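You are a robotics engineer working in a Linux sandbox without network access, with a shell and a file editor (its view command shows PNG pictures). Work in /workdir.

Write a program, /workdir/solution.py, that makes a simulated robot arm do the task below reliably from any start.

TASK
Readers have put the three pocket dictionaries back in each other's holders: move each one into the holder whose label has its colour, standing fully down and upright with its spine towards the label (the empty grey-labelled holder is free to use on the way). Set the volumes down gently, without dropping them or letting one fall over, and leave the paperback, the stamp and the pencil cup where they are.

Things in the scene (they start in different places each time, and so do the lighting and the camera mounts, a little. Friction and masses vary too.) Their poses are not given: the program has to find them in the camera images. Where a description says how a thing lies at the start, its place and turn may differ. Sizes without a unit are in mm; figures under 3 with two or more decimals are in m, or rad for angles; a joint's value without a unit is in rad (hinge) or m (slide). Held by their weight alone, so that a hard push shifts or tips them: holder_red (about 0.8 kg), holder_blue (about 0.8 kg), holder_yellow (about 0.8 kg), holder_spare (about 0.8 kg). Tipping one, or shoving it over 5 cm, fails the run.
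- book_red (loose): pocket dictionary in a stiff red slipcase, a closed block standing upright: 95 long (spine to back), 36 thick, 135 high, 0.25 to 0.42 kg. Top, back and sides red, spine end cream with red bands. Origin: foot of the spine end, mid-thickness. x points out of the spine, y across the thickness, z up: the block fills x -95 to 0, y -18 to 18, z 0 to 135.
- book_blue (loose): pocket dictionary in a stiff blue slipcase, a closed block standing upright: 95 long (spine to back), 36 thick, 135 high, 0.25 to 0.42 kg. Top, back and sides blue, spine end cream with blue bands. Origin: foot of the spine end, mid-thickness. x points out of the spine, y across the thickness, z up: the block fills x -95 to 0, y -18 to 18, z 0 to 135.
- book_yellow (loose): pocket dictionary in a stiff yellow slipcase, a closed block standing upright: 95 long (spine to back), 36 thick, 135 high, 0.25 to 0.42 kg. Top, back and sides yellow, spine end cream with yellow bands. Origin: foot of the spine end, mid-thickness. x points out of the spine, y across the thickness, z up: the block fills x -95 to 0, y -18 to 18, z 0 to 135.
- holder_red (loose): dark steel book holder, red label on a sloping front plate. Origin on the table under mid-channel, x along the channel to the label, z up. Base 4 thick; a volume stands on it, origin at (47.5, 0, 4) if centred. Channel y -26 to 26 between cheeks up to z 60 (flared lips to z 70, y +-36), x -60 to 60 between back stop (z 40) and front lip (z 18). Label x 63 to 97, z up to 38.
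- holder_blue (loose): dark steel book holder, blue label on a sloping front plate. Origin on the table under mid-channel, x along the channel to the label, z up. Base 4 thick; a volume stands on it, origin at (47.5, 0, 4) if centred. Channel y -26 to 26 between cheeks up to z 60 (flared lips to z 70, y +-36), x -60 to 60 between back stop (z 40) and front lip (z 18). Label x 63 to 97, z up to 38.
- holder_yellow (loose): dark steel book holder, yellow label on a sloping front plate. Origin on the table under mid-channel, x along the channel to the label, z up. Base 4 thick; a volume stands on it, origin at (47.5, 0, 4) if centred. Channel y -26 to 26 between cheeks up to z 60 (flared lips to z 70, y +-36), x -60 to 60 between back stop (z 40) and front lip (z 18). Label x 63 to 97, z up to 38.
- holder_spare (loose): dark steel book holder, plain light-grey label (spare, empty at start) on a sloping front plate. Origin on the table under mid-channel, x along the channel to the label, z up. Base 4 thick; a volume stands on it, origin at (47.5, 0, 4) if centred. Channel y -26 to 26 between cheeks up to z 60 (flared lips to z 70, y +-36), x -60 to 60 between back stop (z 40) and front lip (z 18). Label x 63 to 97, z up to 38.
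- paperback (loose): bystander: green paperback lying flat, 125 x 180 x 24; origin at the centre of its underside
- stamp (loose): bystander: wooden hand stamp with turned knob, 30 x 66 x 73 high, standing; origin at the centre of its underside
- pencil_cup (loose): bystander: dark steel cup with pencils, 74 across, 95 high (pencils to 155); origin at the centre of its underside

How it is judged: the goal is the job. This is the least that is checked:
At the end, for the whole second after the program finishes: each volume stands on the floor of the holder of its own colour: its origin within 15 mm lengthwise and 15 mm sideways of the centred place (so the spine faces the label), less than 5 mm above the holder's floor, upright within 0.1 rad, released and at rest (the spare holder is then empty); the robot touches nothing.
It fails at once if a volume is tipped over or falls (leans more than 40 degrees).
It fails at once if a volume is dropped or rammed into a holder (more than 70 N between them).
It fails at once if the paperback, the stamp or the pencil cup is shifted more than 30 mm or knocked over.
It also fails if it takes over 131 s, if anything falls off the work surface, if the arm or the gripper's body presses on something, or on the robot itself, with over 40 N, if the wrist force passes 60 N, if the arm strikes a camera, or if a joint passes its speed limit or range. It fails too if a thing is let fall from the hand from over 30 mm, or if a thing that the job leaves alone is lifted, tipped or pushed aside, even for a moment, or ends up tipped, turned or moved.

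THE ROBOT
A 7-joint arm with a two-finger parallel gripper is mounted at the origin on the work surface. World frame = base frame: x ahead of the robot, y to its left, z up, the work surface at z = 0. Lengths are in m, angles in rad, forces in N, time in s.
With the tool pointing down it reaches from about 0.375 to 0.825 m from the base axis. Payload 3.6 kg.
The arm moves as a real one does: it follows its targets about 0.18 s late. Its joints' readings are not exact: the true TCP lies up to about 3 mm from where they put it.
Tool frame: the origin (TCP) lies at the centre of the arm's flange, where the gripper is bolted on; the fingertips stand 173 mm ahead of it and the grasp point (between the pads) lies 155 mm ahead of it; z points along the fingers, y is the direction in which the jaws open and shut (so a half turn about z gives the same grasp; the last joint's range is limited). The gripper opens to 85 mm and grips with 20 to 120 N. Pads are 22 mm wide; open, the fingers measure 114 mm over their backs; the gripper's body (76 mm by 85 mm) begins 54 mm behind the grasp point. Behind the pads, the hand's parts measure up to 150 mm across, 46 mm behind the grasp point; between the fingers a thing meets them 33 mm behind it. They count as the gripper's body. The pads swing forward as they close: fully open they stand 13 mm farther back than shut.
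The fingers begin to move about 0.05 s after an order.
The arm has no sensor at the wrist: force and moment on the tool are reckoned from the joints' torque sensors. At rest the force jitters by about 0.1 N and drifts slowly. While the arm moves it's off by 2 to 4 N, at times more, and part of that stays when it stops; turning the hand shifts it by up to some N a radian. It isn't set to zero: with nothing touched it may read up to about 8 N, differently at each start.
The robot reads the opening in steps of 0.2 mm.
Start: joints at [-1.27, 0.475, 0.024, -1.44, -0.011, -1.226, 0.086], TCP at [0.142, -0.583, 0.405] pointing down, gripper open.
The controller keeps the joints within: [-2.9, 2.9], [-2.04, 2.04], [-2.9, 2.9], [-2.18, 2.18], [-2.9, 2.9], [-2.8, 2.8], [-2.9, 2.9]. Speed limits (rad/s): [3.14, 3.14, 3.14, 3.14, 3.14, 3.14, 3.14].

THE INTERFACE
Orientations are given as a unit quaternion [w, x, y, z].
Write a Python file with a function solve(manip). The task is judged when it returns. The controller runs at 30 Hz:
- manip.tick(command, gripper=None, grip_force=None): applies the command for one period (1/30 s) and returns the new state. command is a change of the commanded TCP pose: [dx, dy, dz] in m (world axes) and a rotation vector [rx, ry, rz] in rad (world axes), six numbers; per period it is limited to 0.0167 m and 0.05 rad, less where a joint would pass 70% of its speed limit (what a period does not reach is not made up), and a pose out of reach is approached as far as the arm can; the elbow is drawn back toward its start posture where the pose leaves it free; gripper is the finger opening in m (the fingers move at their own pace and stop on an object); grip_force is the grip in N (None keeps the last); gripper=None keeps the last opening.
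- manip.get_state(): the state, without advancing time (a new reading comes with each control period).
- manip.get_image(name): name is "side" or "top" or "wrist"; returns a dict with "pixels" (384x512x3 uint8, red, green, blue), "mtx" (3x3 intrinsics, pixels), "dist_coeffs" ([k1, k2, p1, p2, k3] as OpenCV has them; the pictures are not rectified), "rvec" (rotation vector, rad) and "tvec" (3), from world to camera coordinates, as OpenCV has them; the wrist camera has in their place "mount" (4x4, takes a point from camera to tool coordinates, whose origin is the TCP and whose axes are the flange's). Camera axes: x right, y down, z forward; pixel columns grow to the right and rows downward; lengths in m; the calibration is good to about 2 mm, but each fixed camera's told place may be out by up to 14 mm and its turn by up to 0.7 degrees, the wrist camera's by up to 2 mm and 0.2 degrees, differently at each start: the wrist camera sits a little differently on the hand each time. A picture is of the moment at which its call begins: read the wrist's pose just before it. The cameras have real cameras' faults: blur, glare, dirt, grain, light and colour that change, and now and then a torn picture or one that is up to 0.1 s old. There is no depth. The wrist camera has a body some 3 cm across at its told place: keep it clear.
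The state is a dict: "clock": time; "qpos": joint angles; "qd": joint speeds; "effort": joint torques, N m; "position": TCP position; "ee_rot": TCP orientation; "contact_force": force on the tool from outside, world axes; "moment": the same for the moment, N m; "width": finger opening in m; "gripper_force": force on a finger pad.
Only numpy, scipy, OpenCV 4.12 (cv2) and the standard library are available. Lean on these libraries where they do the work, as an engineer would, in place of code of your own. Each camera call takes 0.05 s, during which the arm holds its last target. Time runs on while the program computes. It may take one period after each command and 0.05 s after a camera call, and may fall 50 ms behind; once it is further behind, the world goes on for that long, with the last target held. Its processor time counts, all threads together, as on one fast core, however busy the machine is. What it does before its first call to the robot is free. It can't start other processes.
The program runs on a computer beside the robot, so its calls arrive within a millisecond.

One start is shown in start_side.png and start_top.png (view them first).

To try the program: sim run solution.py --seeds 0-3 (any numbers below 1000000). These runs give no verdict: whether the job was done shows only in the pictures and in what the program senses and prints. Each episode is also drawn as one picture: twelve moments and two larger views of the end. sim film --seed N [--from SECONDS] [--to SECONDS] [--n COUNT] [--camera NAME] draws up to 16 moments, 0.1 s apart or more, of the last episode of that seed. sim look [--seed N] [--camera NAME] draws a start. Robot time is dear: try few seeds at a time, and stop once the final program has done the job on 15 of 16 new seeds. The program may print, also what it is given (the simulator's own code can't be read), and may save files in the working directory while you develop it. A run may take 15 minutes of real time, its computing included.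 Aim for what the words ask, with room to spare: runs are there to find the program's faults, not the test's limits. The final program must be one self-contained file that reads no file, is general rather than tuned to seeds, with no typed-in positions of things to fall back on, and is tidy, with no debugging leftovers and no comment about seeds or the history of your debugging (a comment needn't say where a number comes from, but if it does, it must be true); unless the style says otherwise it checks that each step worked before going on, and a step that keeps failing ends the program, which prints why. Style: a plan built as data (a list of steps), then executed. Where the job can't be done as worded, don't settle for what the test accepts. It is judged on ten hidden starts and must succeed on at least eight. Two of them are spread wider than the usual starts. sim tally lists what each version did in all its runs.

View /workdir/start_side.png

View /workdir/start_top.png

```bash
cd /workdir; ls -la; sim --help; sim run --help; sim look --help; sim film --help; nproc; python3 -c "import cv2,scipy,numpy;print(cv2.__version__,scipy.__version__,numpy.__version__)"
```

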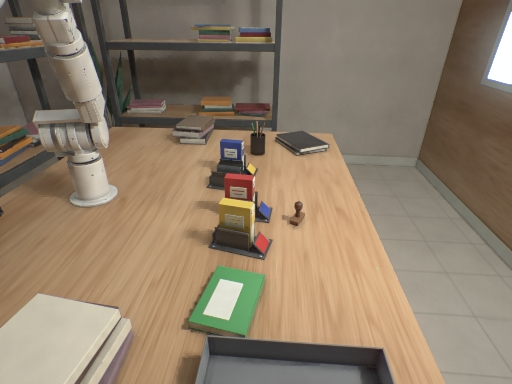

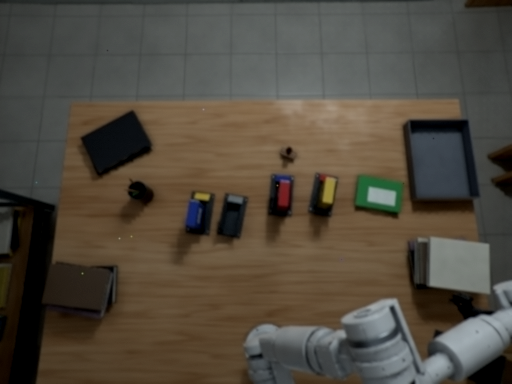

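```text
total 444
drwxr-xr-x  3 agent agent   4096 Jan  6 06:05 .
drwxr-xr-x 23 root  root    4096 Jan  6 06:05 ..
drwxr-xr-x  2 agent agent   4096 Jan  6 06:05 pics
-rw-r--r--  1 agent agent 235701 Jan  1  1970 start_side.png
-rw-r--r--  1 agent agent 201422 Jan  1  1970 start_top.png
usage: sim [-h] {run,look,film,tally} ...

positional arguments:
  {run,look,film,tally}

options:
  -h, --help            show this help message and exit
usage: sim run [-h] [--seeds SEEDS] [--film] program

positional arguments:
  program

options:
  -h, --help     show this help message and exit
  --seeds SEEDS
  --film
usage: sim look [-h] [--seed SEED] [--camera CAMERA]

options:
  -h, --help       show this help message and exit
  --seed SEED
  --camera CAMERA
usage: sim film [-h] [--seed SEED] [--from START] [--to STOP] [--n N]
                [--camera CAMERA]

options:
  -h, --help       show this help message and exit
  --seed SEED
  --from START
  --to STOP
  --n N
  --camera CAMERA
4
4.12.0 1.16.1 2.3.5
```

```bash
cd /workdir; for s in 1 2 3 4 5 6; do sim look --seed $s --camera top; done; sim look --seed 1 --camera wrist; sim look --seed 1; ls pics; sim tally
```

```text
picture: /workdir/pics/look_1.png
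picture: /workdir/pics/look_2.png
picture: /workdir/pics/look_3.png
picture: /workdir/pics/look_4.png
picture: /workdir/pics/look_5.png
picture: /workdir/pics/look_6.png
picture: /workdir/pics/look_7.png
picture: /workdir/pics/look_8.png
look_1.png
look_2.png
look_3.png
look_4.png
look_5.png
look_6.png
look_7.png
look_8.png
no runs yet
```

```bash
cd /workdir; python3 -c "
import cv2,numpy as np
im=[cv2.imread(f'pics/look_{i}.png') for i in range(1,9)]
print([i.shape for i in im])
im=[cv2.resize(i,(512,384)) for i in im]+[np.zeros((384,512,3),np.uint8)]
cv2.imwrite('m.png',np.vstack([np.hstack(im[i:i+3]) for i in (0,3,6)]))"
```

View /workdir/m.png

```text
[(384, 512, 3), (384, 512, 3), (384, 512, 3), (384, 512, 3), (384, 512, 3), (384, 512, 3), (384, 512, 3), (384, 512, 3)]
```

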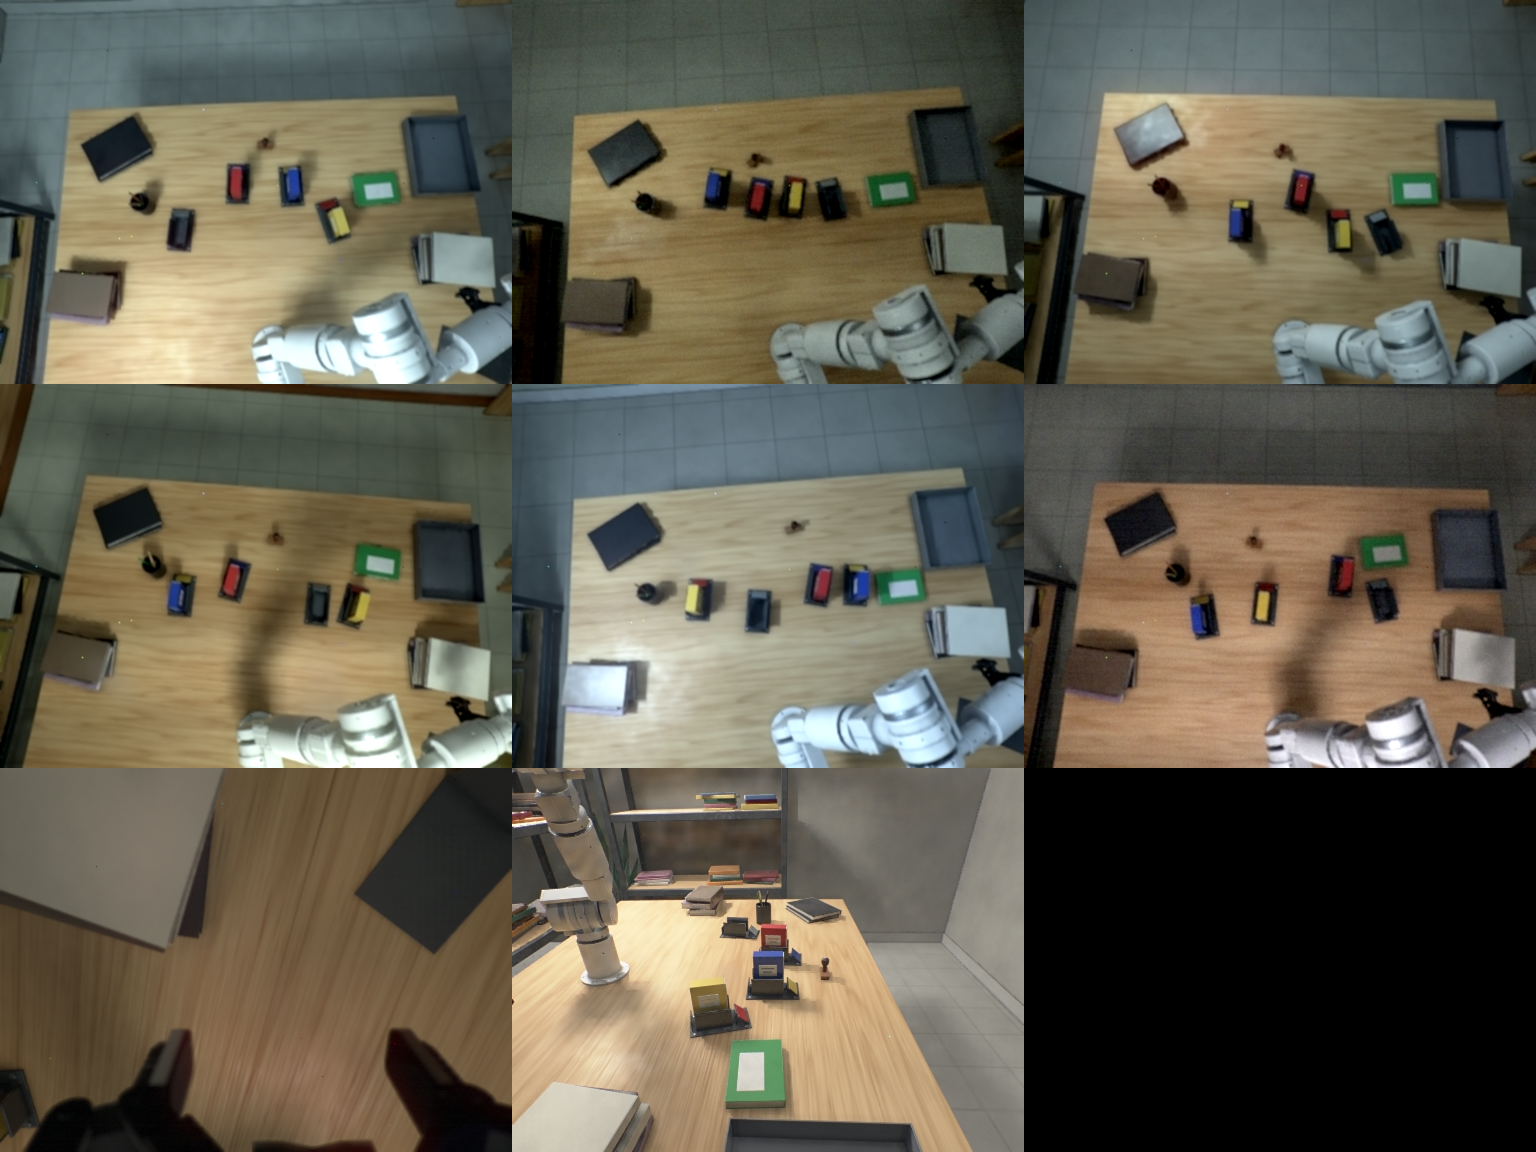

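```bash
cd /workdir; mkdir -p d; cat > probe.py <<'E'
import numpy as np, pickle
def solve(m):
    np.set_printoptions(precision=4,suppress=True)
    print(m.get_state())
    for n in ('top','side','wrist'):
        im=m.get_image(n); print(n,{k:v for k,v in im.items() if k!='pixels'})
E
sim run probe.py --seeds 1
```

```text
seed 1: ran (1.45 s)
  peaks (forces smoothed over 0.04 s; joint_speed as a share of its limit): {'wrist_N': 0.01, 'joint_speed': 0.0}
  printed:
    {'clock': 0.0, 'qpos': array([-1.2718,  0.4756,  0.0265, -1.4404, -0.0082, -1.2242,  0.0842]), 'qd': array([-0.001 , -0.0005,  0.0016,  0.0022,  0.001 ,  0.0009,  0.0008]), 'effort': array([  0.486 , -49.1363,  -1.9511,  18.4657,  -1.029 ,  -0.2506,
            -0.0176]), 'position': array([ 0.1435, -0.5829,  0.4043]), 'ee_rot': array([-0.0014,  0.7871, -0.6168,  0.0019]), 'contact_force': array([-0.4646, -2.7032, -0.4921]), 'moment': array([-0.0244,  0.0016, -0.0238]), 'gripper_force': 0.0, 'width': 0.08543999999999999}
    top {'mtx': array([[340.576,   0.   , 255.5  ],
           [  0.   , 340.576, 191.5  ],
           [  0.   ,   0.   ,   1.   ]]), 'dist_coeffs': array([-0.05,  0.06,  0.  ,  0.  ,  0.  ]), 'rvec': array([ 2.0585, -2.1385,  0.2232]), 'tvec': array([0.0888, 0.5731, 1.2538])}
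    side {'mtx': array([[313.048,   0.   , 253.236],
           [  0.   , 312.592, 189.604],
           [  0.   ,   0.   ,   1.   ]]), 'dist_coeffs': array([-0.0538,  0.0624,  0.0001,  0.0006, -0.0206]), 'rvec': array([ 2.0776,  0.0314, -0.0569]), 'tvec': array([-0.5956,  0.0535,  1.1463])}
    wrist {'mtx': array([[346.304 ,   0.    , 255.5   ],
           [  0.    , 345.4293, 191.5   ],
           [  0.    ,   0.    ,   1.    ]]), 'dist_coeffs': array([-0.0581,  0.055 ,  0.    ,  0.    ,  0.    ]), 'mount': array([[-0.0001, -0.945 , -0.3272,  0.084 ],
           [ 1.    , -0.0003,  0.0004, -0.0163],
           [-0.0005, -0.3272,  0.945 ,  0.0306],
           [ 0.    ,  0.    ,  0.    ,  1.    ]])}
1 run
```

```bash
cd /workdir; cat > probe.py <<'E'
import numpy as np, pickle, time
from scipy.spatial.transform import Rotation as R
def rot(s): return R.from_quat(s['ee_rot'],scalar_first=True)
def down(y): return R.from_euler('z',y)*R.from_euler('x',np.pi)
def solve(m):
    np.set_printoptions(precision=4,suppress=True)
    s=m.get_state(); P=[s['position'].copy(),rot(s)]
    log=[]
    def go(p,r):
        p=np.array(p); d=p-P[0]; w=(r*P[1].inv()).as_rotvec()
        n=int(max(np.linalg.norm(d)/.35,np.linalg.norm(w)/1.0,.3)*1.57*30)
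        u=np.diff((1-np.cos(np.linspace(0,np.pi,n+1)))/2)
        for k in u: log.append(m.tick(np.r_[d*k,w*k]))
        P[:]=p,r
        for i in range(15): s=m.tick(np.zeros(6)); log.append(s)
        print(round(s['clock'],2),p,s['position']-p,(rot(s)*r.inv()).as_rotvec(),s['qpos'],s['contact_force'])
    D=[]
    def snap(n):
        s=m.get_state(); im=m.get_image(n); D.append((n,s,im))
    snap('top');snap('side')
    go([.45,-.40,.48],down(-.5))
    for y in (-.25,0,.25):
        go([.62,y,.48],down(0)); snap('wrist')
    for y in (.2,0,-.2):
        go([.60,y,.38],down(0)); snap('wrist')
    pickle.dump((D,log),open('d/p_%d.pkl'%(abs(D[0][2]['tvec'][0])*1e6),'wb'))
E
sim run probe.py --seeds 1-2; ls d
cat > show.py <<'E'
import pickle,sys,cv2,numpy as np,glob
ims=[]
for f in sorted(glob.glob('d/p_*')):
    D,_=pickle.load(open(f,'rb'))
    ims+=[im['pixels'][...,::-1] for n,s,im in D if n=='wrist']
cv2.imwrite('m.png',np.vstack([np.hstack(ims[i:i+3]) for i in range(0,len(ims),3)]))
E
python3 show.py
```

View /workdir/m.png

```text
seed 1: ran (12.27 s)
  peaks (forces smoothed over 0.04 s; joint_speed as a share of its limit): {'wrist_N': 2.65, 'joint_speed': 0.25}
  printed:
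    2.23 [ 0.45 -0.4   0.48] [-0.0013 -0.0002  0.0004] [-0.004   0.0038 -0.002 ] [-0.7961  0.4096  0.2207 -1.3423 -0.0942 -1.4002 -0.0746] [ 1.2408 -0.2163 -0.0647]
    3.73 [ 0.62 -0.25  0.48] [-0.0025 -0.0032  0.0006] [-0.0066  0.002  -0.0073] [-0.482   0.5463  0.2947 -1.1281 -0.1589 -1.4881 -0.2071] [ 1.5576  2.8357 -2.6785]
    5.38 [0.62 0.   0.48] [-0.0017 -0.0001 -0.0003] [-0.005   0.0034 -0.0026] [-0.0631  0.4471  0.2191 -1.2864 -0.0997 -1.4223  0.1532] [1.2818 2.9335 1.056 ]
    7.03 [0.62 0.25 0.48] [-0.0008 -0.0004  0.0006] [-0.0051  0.0003 -0.0027] [ 0.3325  0.5558  0.2208 -1.1086 -0.1205 -1.4915  0.5339] [ 2.7618  2.4035 -0.4551]
    8.08 [0.6  0.2  0.38] [-0.0017  0.0039  0.0004] [-0.0034  0.0015  0.0045] [ 0.3219  0.5399  0.1266 -1.3958 -0.072  -1.2131  0.452 ] [0.6879 3.2873 0.8619]
    9.5 [0.6  0.   0.38] [-0.0009  0.0031  0.0006] [-0.004  -0.0004  0.0036] [ 0.0546  0.4884  0.0421 -1.4842 -0.0258 -1.1695  0.0987] [ 1.9676  0.9967 -0.0581]
    10.92 [ 0.6  -0.2   0.38] [-0.0009  0.0008  0.0005] [-0.0036  0.0004 -0.0013] [-0.2611  0.554   0.0216 -1.3765 -0.016  -1.2108 -0.2353] [ 2.426   1.7569 -0.9248]
seed 2: ran (12.27 s)
  peaks (forces smoothed over 0.04 s; joint_speed as a share of its limit): {'wrist_N': 2.64, 'joint_speed': 0.25}
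  printed:
    2.23 [ 0.45 -0.4   0.48] [-0.0013 -0.0002  0.0004] [-0.004   0.0038 -0.002 ] [-0.7961  0.4096  0.2207 -1.3423 -0.0942 -1.4002 -0.0746] [-0.1135  0.7237 -1.9199]
    3.73 [ 0.62 -0.25  0.48] [-0.0025 -0.0032  0.0006] [-0.0066  0.002  -0.0073] [-0.482   0.5463  0.2947 -1.1282 -0.1589 -1.4881 -0.2071] [-0.3209  0.2298 -1.8236]
    5.38 [0.62 0.   0.48] [-0.0017 -0.0001 -0.0003] [-0.005   0.0034 -0.0026] [-0.0631  0.447   0.2191 -1.2864 -0.0997 -1.4223  0.1532] [-1.5187  0.7221 -1.6379]
    7.03 [0.62 0.25 0.48] [-0.0008 -0.0004  0.0006] [-0.0051  0.0003 -0.0027] [ 0.3325  0.5558  0.2208 -1.1086 -0.1205 -1.4915  0.5339] [-0.1101  0.9499 -1.5708]
    8.08 [0.6  0.2  0.38] [-0.0017  0.0039  0.0004] [-0.0034  0.0015  0.0045] [ 0.3219  0.5399  0.1266 -1.3958 -0.072  -1.2131  0.452 ] [-0.6931  2.8661 -0.2895]
    9.5 [0.6  0.   0.38] [-0.0009  0.0031  0.0006] [-0.004  -0.0004  0.0035] [ 0.0546  0.4884  0.0421 -1.4842 -0.0258 -1.1695  0.0987] [-0.9632 -0.2719 -1.6723]
    10.92 [ 0.6  -0.2   0.38] [-0.0009  0.0008  0.0005] [-0.0036  0.0004 -0.0013] [-0.2611  0.554   0.0216 -1.3765 -0.016  -1.2108 -0.2353] [ 0.6458 -0.2209 -2.5112]
seed 1 drawn, picture: /workdir/pics/film_3_1.png
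seed 2 drawn, picture: /workdir/pics/film_3_2.png
2 run
p_88812.pkl
p_96806.pkl
```

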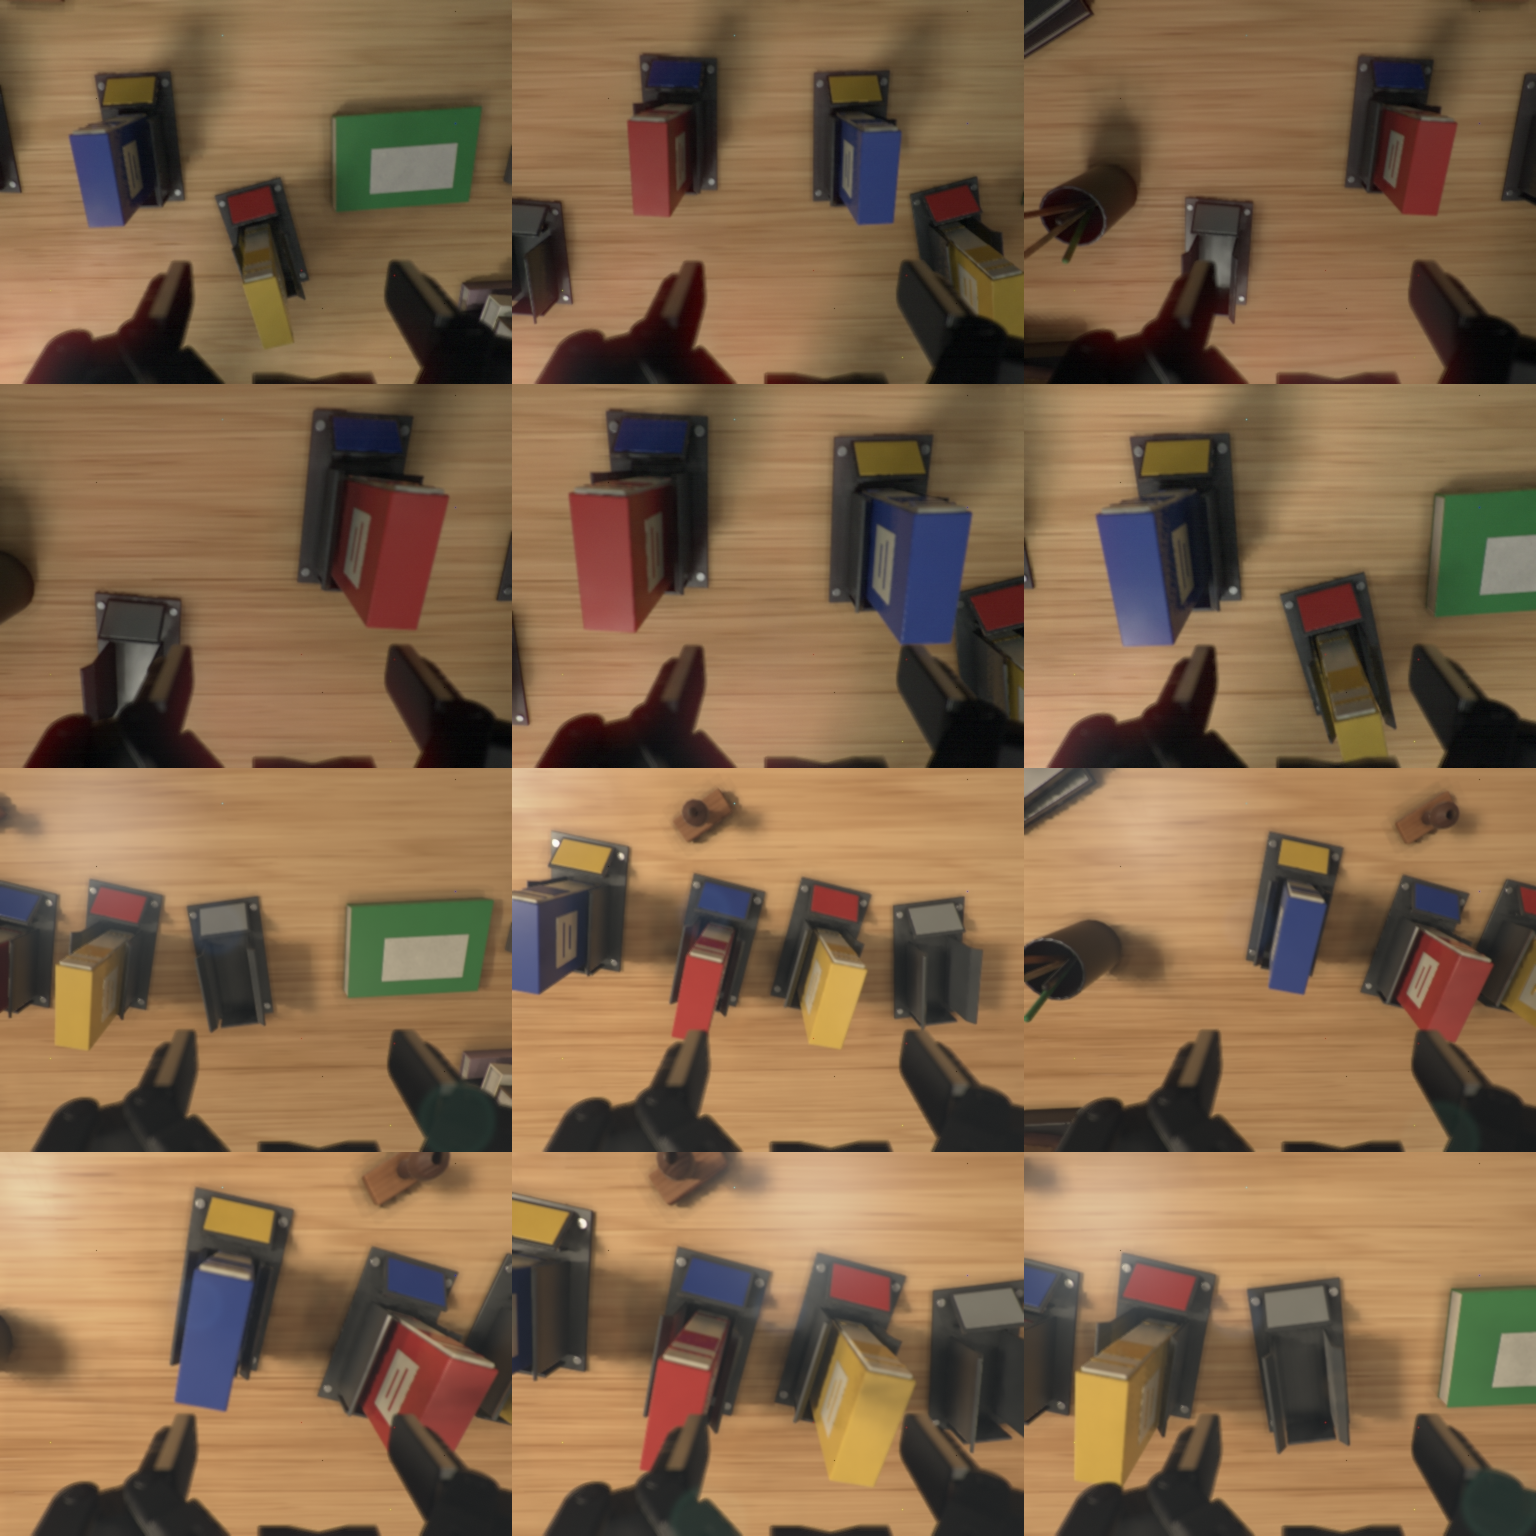

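```bash
cd /workdir; cat > ortho.py <<'E'
import pickle,sys,cv2,numpy as np,glob
from scipy.spatial.transform import Rotation as R
def cam(s,im):
    if 'mount' in im:
        T=np.eye(4);T[:3,:3]=R.from_quat(s['ee_rot'],scalar_first=True).as_matrix();T[:3,3]=s['position']
        T=np.linalg.inv(T@im['mount']); return cv2.Rodrigues(T[:3,:3])[0],T[:3,3]
    return im['rvec'],im['tvec']
def ortho(s,im,c,yaw,z,hx=.13,hy=.08,res=.00033):
    r,t=cam(s,im)
    x,y=np.meshgrid(np.arange(hx,-hx,-res),np.arange(hy,-hy,-res),indexing='ij')
    P=np.stack([c[0]+x*np.cos(yaw)-y*np.sin(yaw),c[1]+x*np.sin(yaw)+y*np.cos(yaw),x*0+z],-1)
    uv=cv2.projectPoints(P.reshape(-1,3),r,t,im['mtx'],im['dist_coeffs'])[0].reshape(*x.shape,2).astype('f')
    return cv2.remap(im['pixels'][...,::-1],uv,None,cv2.INTER_CUBIC)
if __name__=='__main__':
  D,log=pickle.load(open(sorted(glob.glob('d/p_*'))[1],'rb'))
  o=[ortho(s,im,(.6,0),0,.004,.18,.42,.001) for n,s,im in D]
  cv2.imwrite('m.png',np.vstack([np.hstack(o[i:i+2]) for i in range(0,8,2)]))
  print(np.std([l['position'] for l in log[-5:]],0))
E
python3 ortho.py
```

View /workdir/m.png

View /workdir/pics/film_3_2.png

```text
[1.25291120e-04 5.61164834e-05 6.40764486e-05]
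```

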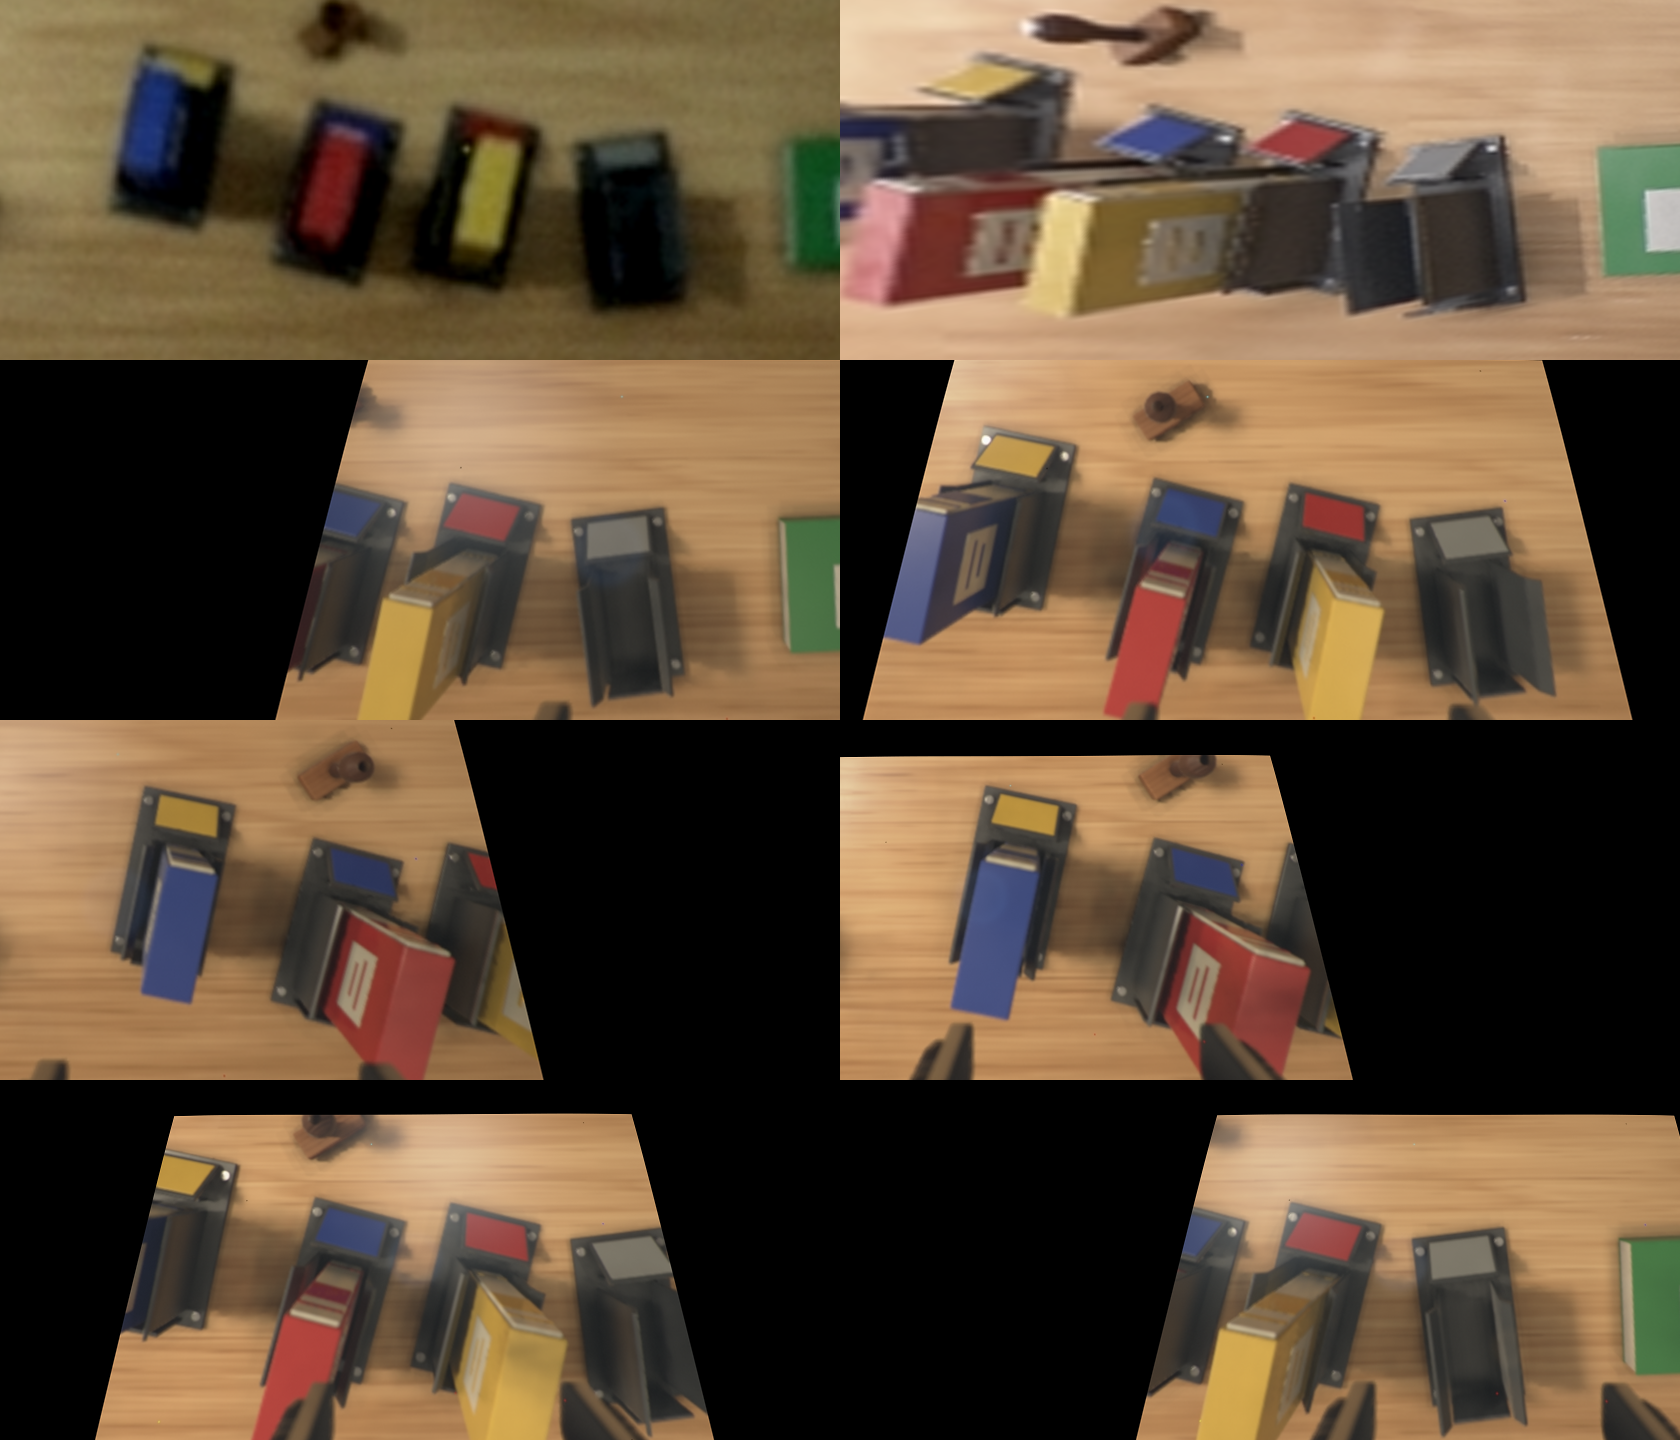

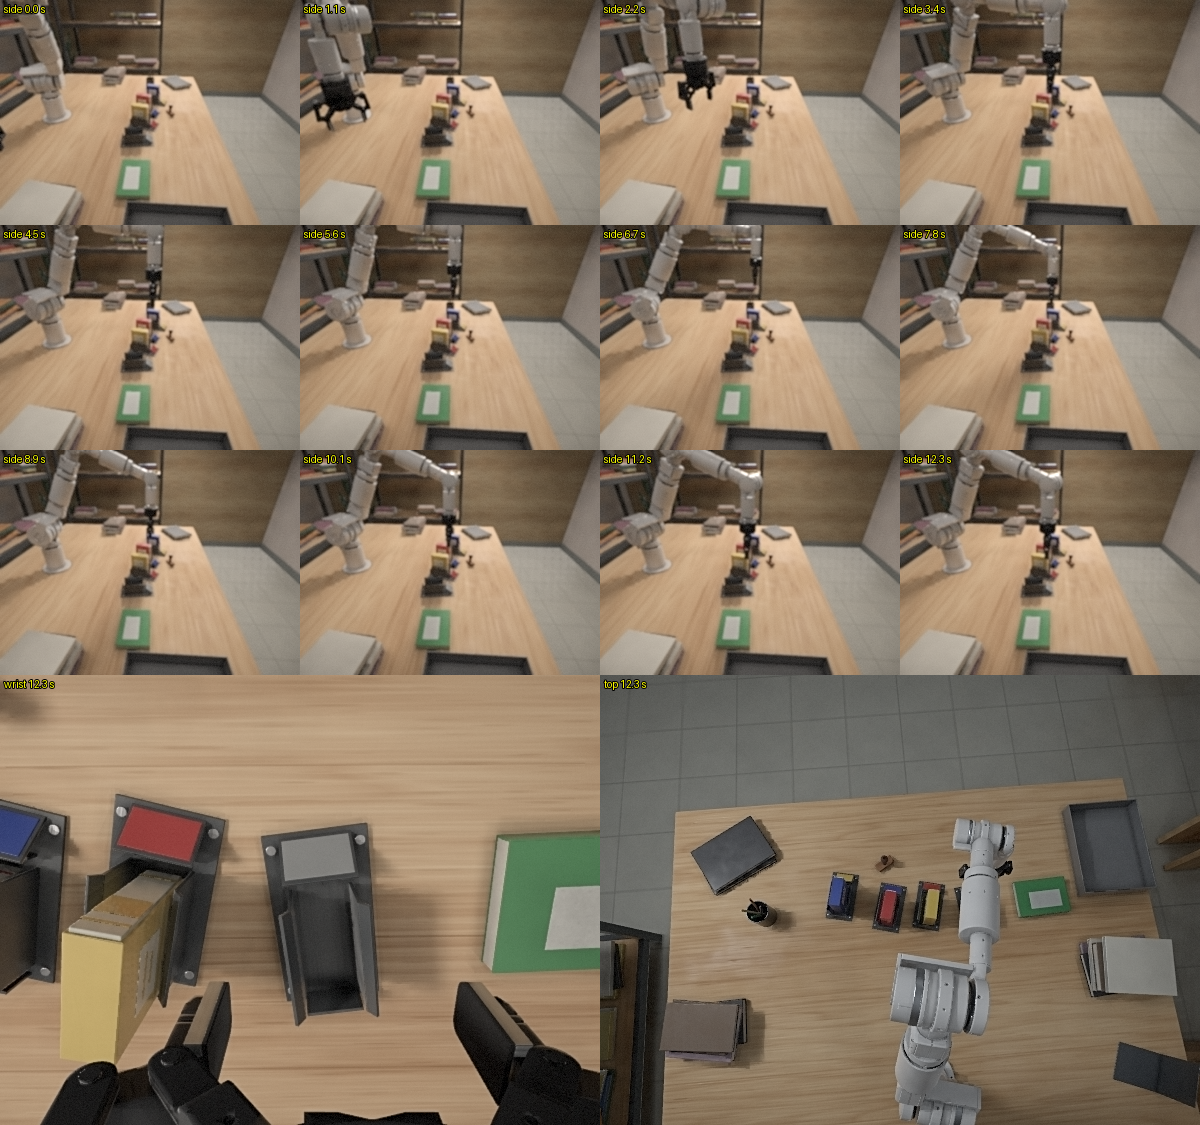

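```bash
cd /workdir; cat > t.py <<'E'
from ortho import *
D,log=pickle.load(open(sorted(glob.glob('d/p_*'))[1],'rb'))
def P(s,im,c,yaw,pts):
    pts=np.array(pts,float)/1000; W=R.from_euler('z',yaw).apply(pts)+[*c,0]
    r,t=cam(s,im); return cv2.projectPoints(W,r,t,im['mtx'],im['dist_coeffs'])[0][:,0]
c=(.524,-.2105);yaw=np.radians(7.3)
out=[]
for i in (7,2,3,1):
    n,s,im=D[i]; k=5
    big=cv2.resize(im['pixels'][...,::-1],None,fx=k,fy=k,interpolation=cv2.INTER_CUBIC)
    big=(255*(big/255)**.7).astype('uint8')
    for poly in ([(102,46,4),(102,-46,4),(-66,-46,4),(-66,46,4)],[(97,28,8),(97,-28,8),(63,-28,38),(63,28,38)],[(60,36,70),(-60,36,70)],[(60,-36,70),(-60,-36,70)],[(-60,26,40),(-60,-26,40)]):
        for q in ((P(s,im,c,yaw,poly)+.5)*k).astype(int): cv2.circle(big,tuple(q),2,(0,255,0),-1)
    u=((P(s,im,c,yaw,[(10,0,20)])[0])*k).astype(int)
    out.append(cv2.getRectSubPix(big,(700,900),(float(u[0]),float(u[1]))))
cv2.imwrite('m.png',np.vstack([np.hstack(out[:2]),np.hstack(out[2:])]))
np.set_printoptions(precision=4,suppress=True,linewidth=150)
for l in log[100:200:2]: print(round(l['clock'],3),l['position'],l['contact_force'])
E
python3 t.py
```

View /workdir/m.png

```text
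3.467 [ 0.6186 -0.2491  0.4804] [ 0.3995 -0.0594 -1.8945]
3.533 [ 0.6187 -0.2499  0.4806] [ 0.3967 -1.215  -1.6171]
3.6 [ 0.6183 -0.2511  0.4806] [ 1.3397 -0.2518 -0.0018]
3.667 [ 0.6178 -0.2523  0.4806] [ 0.2328 -0.1559 -1.4048]
3.733 [ 0.6175 -0.2532  0.4806] [-0.3209  0.2298 -1.8236]
3.85 [ 0.6171 -0.2544  0.4805] [-0.5307  1.4662  0.0689]
3.917 [ 0.6171 -0.254   0.4804] [-0.9579  0.2122  0.0914]
3.983 [ 0.618  -0.2509  0.4803] [-0.0218 -0.0846 -2.5508]
4.05 [ 0.6194 -0.2453  0.4792] [ 1.7285 -2.065  -1.7749]
4.117 [ 0.6199 -0.2357  0.4782] [-1.281  -0.8045 -0.9485]
4.183 [ 0.6201 -0.2224  0.4784] [-2.1704 -0.767  -0.3129]
4.25 [ 0.6204 -0.206   0.4789] [ 1.7777 -0.498  -2.7209]
4.317 [ 0.6206 -0.1872  0.4792] [ 0.6031 -0.3372 -2.8216]
4.383 [ 0.6209 -0.1662  0.4794] [ 1.6348 -0.2165 -1.4287]
4.45 [ 0.621  -0.1438  0.4795] [ 0.7499  1.9115 -2.7028]
4.517 [ 0.6212 -0.1208  0.4796] [-0.2165  0.54    0.4192]
4.583 [ 0.6212 -0.0976  0.4797] [-0.4954  0.7616 -2.1669]
4.65 [ 0.6213 -0.0744  0.4797] [-0.7005 -1.7579 -2.1443]
4.717 [ 0.6214 -0.0512  0.4797] [ 0.384   0.3233 -2.132 ]
4.783 [ 0.6214 -0.031   0.4797] [ 0.3495  1.6176 -2.4982]
4.85 [ 0.621  -0.0171  0.4798] [ 0.4985  0.1856 -2.1361]
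4.917 [ 0.6207 -0.0062  0.4797] [-0.4477  1.4451 -2.3045]
4.983 [ 0.6202 -0.0007  0.4798] [ 0.5403  1.5122 -2.366 ]
5.05 [0.6198 0.0011 0.4799] [-0.1623  1.2972 -2.8803]
5.117 [0.6195 0.0013 0.4799] [ 0.0239  0.6544 -3.0613]
5.183 [0.6192 0.0009 0.4799] [ 0.367   0.4556 -2.3289]
5.25 [0.6189 0.0005 0.4798] [-0.6545  0.1683 -1.8318]
5.317 [0.6186 0.0001 0.4798] [-0.3491  0.7674 -1.9324]
5.383 [ 0.6183 -0.0001  0.4797] [-1.5187  0.7221 -1.6379]
5.5 [ 0.6181 -0.0002  0.4801] [-1.5422  0.7521 -0.8931]
5.567 [ 0.6182 -0.      0.4806] [-1.3236  1.1978 -0.9166]
5.633 [0.6182 0.0003 0.4811] [-1.1967  0.5598 -1.3388]
5.7 [0.618  0.0009 0.4816] [ 0.7567 -4.2883 -1.1667]
5.767 [0.6177 0.0101 0.4821] [ 0.3482 -1.5959 -1.0009]
5.833 [0.6181 0.0239 0.4821] [-0.293  -0.5392 -1.9588]
5.9 [0.6185 0.0404 0.482 ] [-3.0309  2.2807 -1.844 ]
5.967 [0.6189 0.0595 0.4819] [-0.349   0.6853 -1.7002]
6.033 [0.6191 0.0804 0.4819] [-0.3204 -0.3738 -2.5949]
6.1 [0.6193 0.1027 0.4819] [-0.5921  0.0254 -2.9766]
6.167 [0.6195 0.1257 0.4819] [-0.2606 -0.5603 -2.4036]
6.233 [0.6195 0.1495 0.4819] [ 1.564  -0.5766 -2.1678]
6.3 [0.6192 0.1732 0.4818] [ 0.772  -1.7655 -2.2619]
6.367 [0.6185 0.1964 0.4818] [ 0.4088  1.2693 -2.4382]
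6.433 [0.6176 0.2157 0.4817] [-1.5433  0.7322 -1.8182]
6.5 [0.6175 0.2295 0.4817] [-1.6368 -0.1507 -2.0964]
6.567 [0.6174 0.24   0.4815] [-0.4825  1.8239 -2.9035]
6.633 [0.6175 0.2464 0.4812] [-1.0688  1.0543 -1.0815]
6.7 [0.6177 0.2497 0.4809] [ 0.6849 -0.1759 -3.1563]
6.767 [0.6182 0.2503 0.4808] [ 2.0196  0.2493 -3.4871]
6.833 [0.6187 0.2501 0.4808] [ 0.7809 -0.0664 -1.8491]
```

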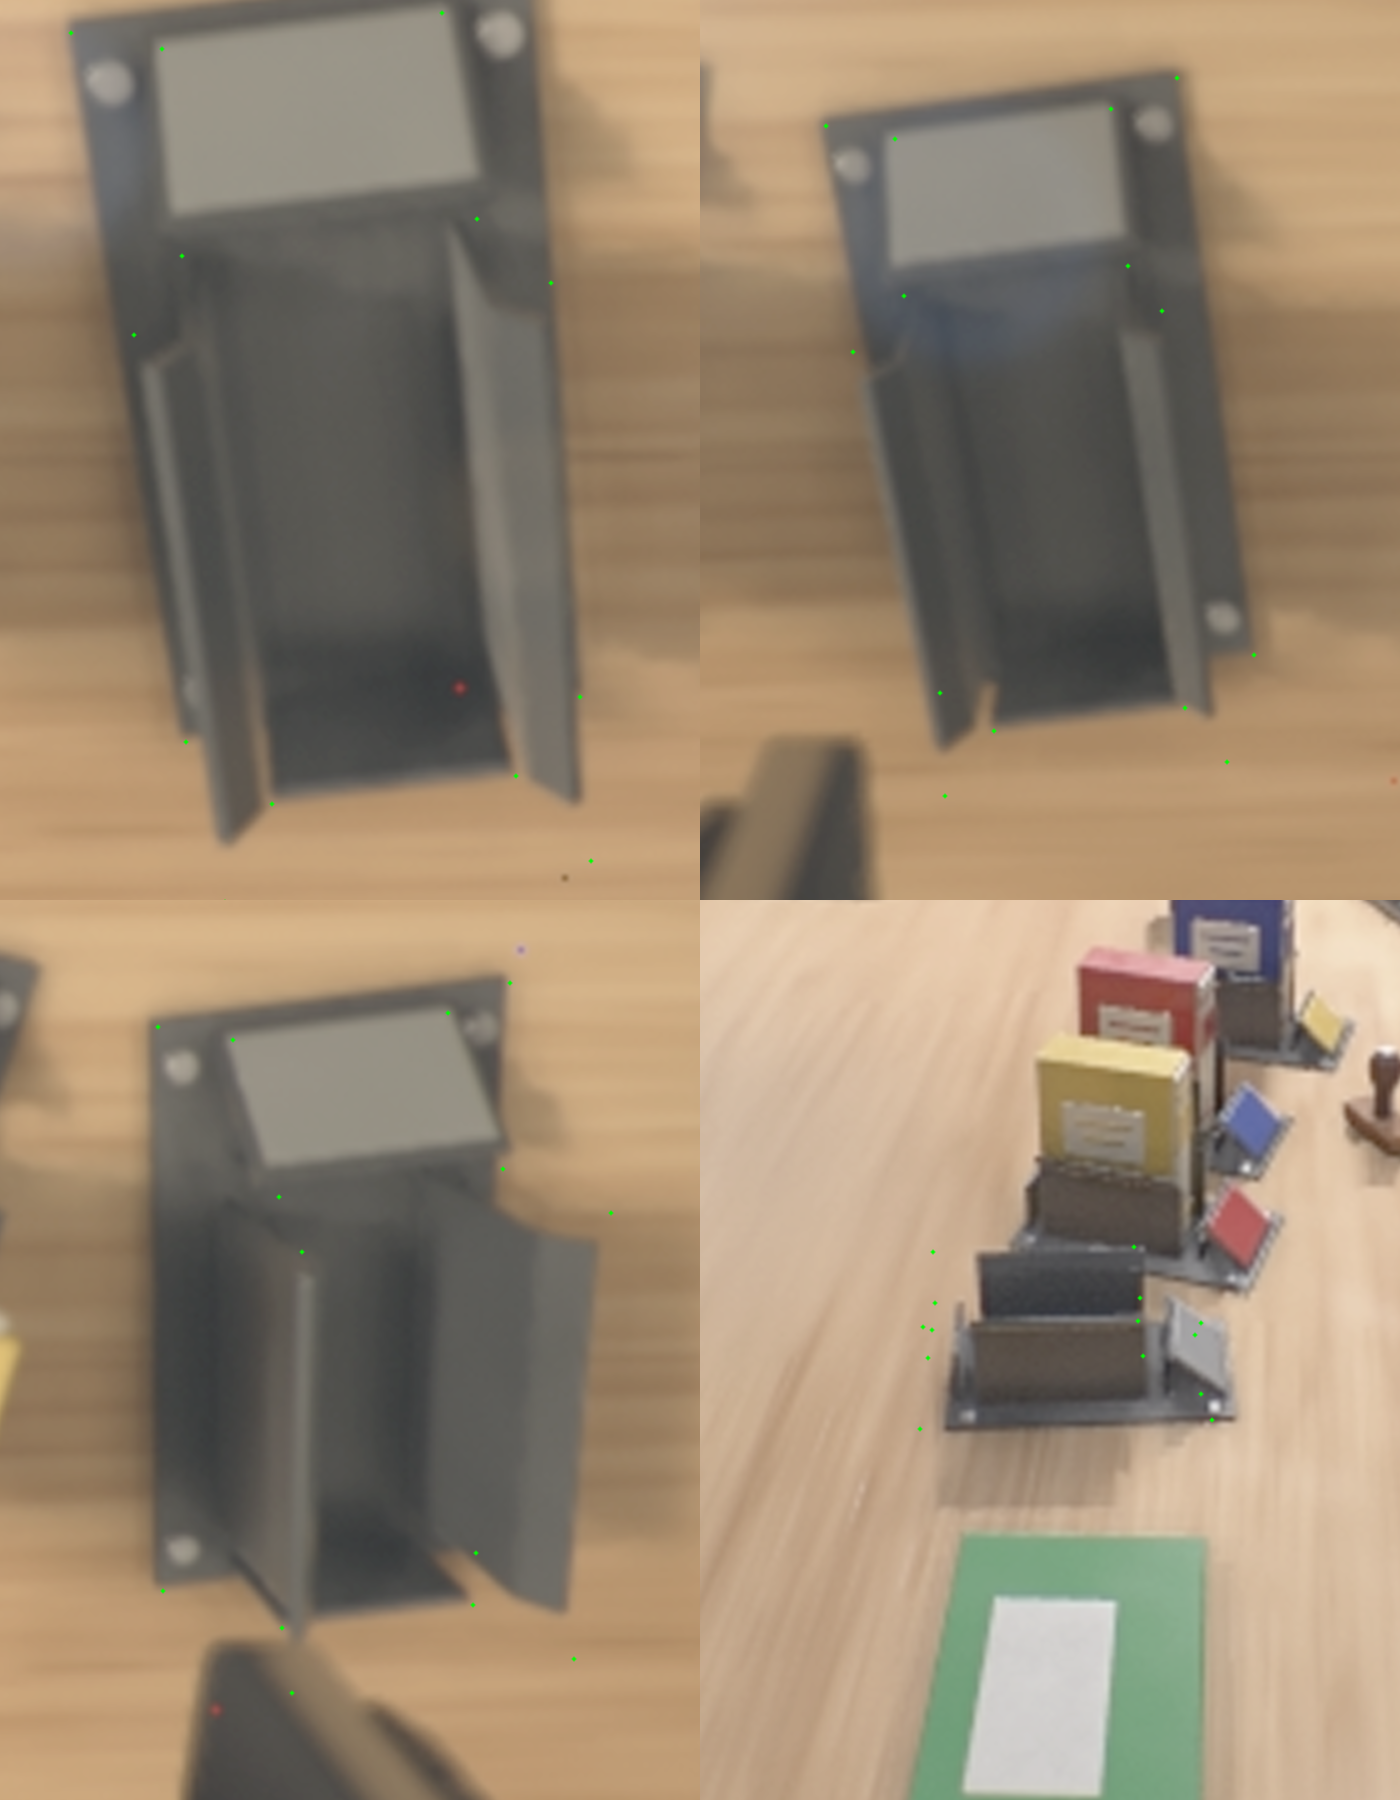

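```bash
cd /workdir; cat > t2.py <<'E'
from ortho import *
from scipy.optimize import least_squares
D,log=pickle.load(open(sorted(glob.glob('d/p_*'))[1],'rb'))
def P(i,pts,c=(.524,-.2105),yaw=np.radians(7.3)):
    n,s,im=D[i]
    pts=np.array(pts,float)/1000; W=R.from_euler('z',yaw).apply(pts)+[*c,0]
    r,t=cam(s,im); return cv2.projectPoints(W,r,t,im['mtx'],im['dist_coeffs'])[0][:,0]
O={'labFL':[(154,40),(185,133),(226,134)],'labFR':[(450,3),(413,100),(450,106)],'labRL':[(171,217),(192,267),(266,266)],'labRR':[(480,178),(426,236),(501,238)],
'plFL':[(68,21),(121,117),(150,120)],'plFR':[None,(482,67),(506,74)],'lipLF':[(142,364),(163,379),(301,372)],'lipLR':[(224,848),(243,752),(298,745)],
'lipRF':[(545,316),(461,334),(598,341)],'lipRR':[(582,803),(514,716),(566,712)],'stopR':[(514,771),None,(470,698)]}
for k,o in O.items():
    def f(p):
        r=[]
        for i,q in zip((7,2,3),o):
            if q is None: continue
            u=(P(i,[(10,0,20)])[0]*5).astype(int)
            r+=list((np.array(q)-[349.5,449.5]+u+.5)/5-.5-P(i,[p])[0])
        return r
    s=least_squares(f,[0,0,20.],diff_step=1e-4); print(k,s.x.round(1),np.round(s.fun,1))
E
python3 t2.py
```

```text
labFL [98.9 29.7  8.4] [ 0.4 -0.2 -0.4  0.2 -0.1  0.1]
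labFR [ 98.6 -29.5   6.7] [ 0.5 -0.  -0.4 -0.1 -0.2  0.2]
labRL [69.8 29.6 34.1] [ 0.4  0.1 -0.4  0.1 -0.1 -0.2]
labRR [ 69.9 -29.2  34.8] [ 0.5 -0.1 -0.4  0.2 -0.2 -0. ]
plFL [103.7  46.8   1. ] [ 0.4 -0.1 -0.4 -0.1 -0.1  0.3]
plFR [103.5 -47.6  -0.6] [-0.  -0.2 -0.   0.2]
lipLF [53.4 35.4 68.2] [-0.3 -0.2  0.3  0.8  0.1 -0.5]
lipLR [-47.4  34.4  69.6] [-0.1  0.4  0.2  0.1 -0.1 -0.6]
lipRF [ 53.1 -35.   67.7] [ 0.  -0.1 -0.  -0.4 -0.   0.6]
lipRR [-48.  -35.   67.6] [ 0.4  0.2 -0.4 -0.  -0.2 -0.2]
stopR [-58.9 -25.8  39.3] [ 0.1  0.3 -0.1 -0.3]
```

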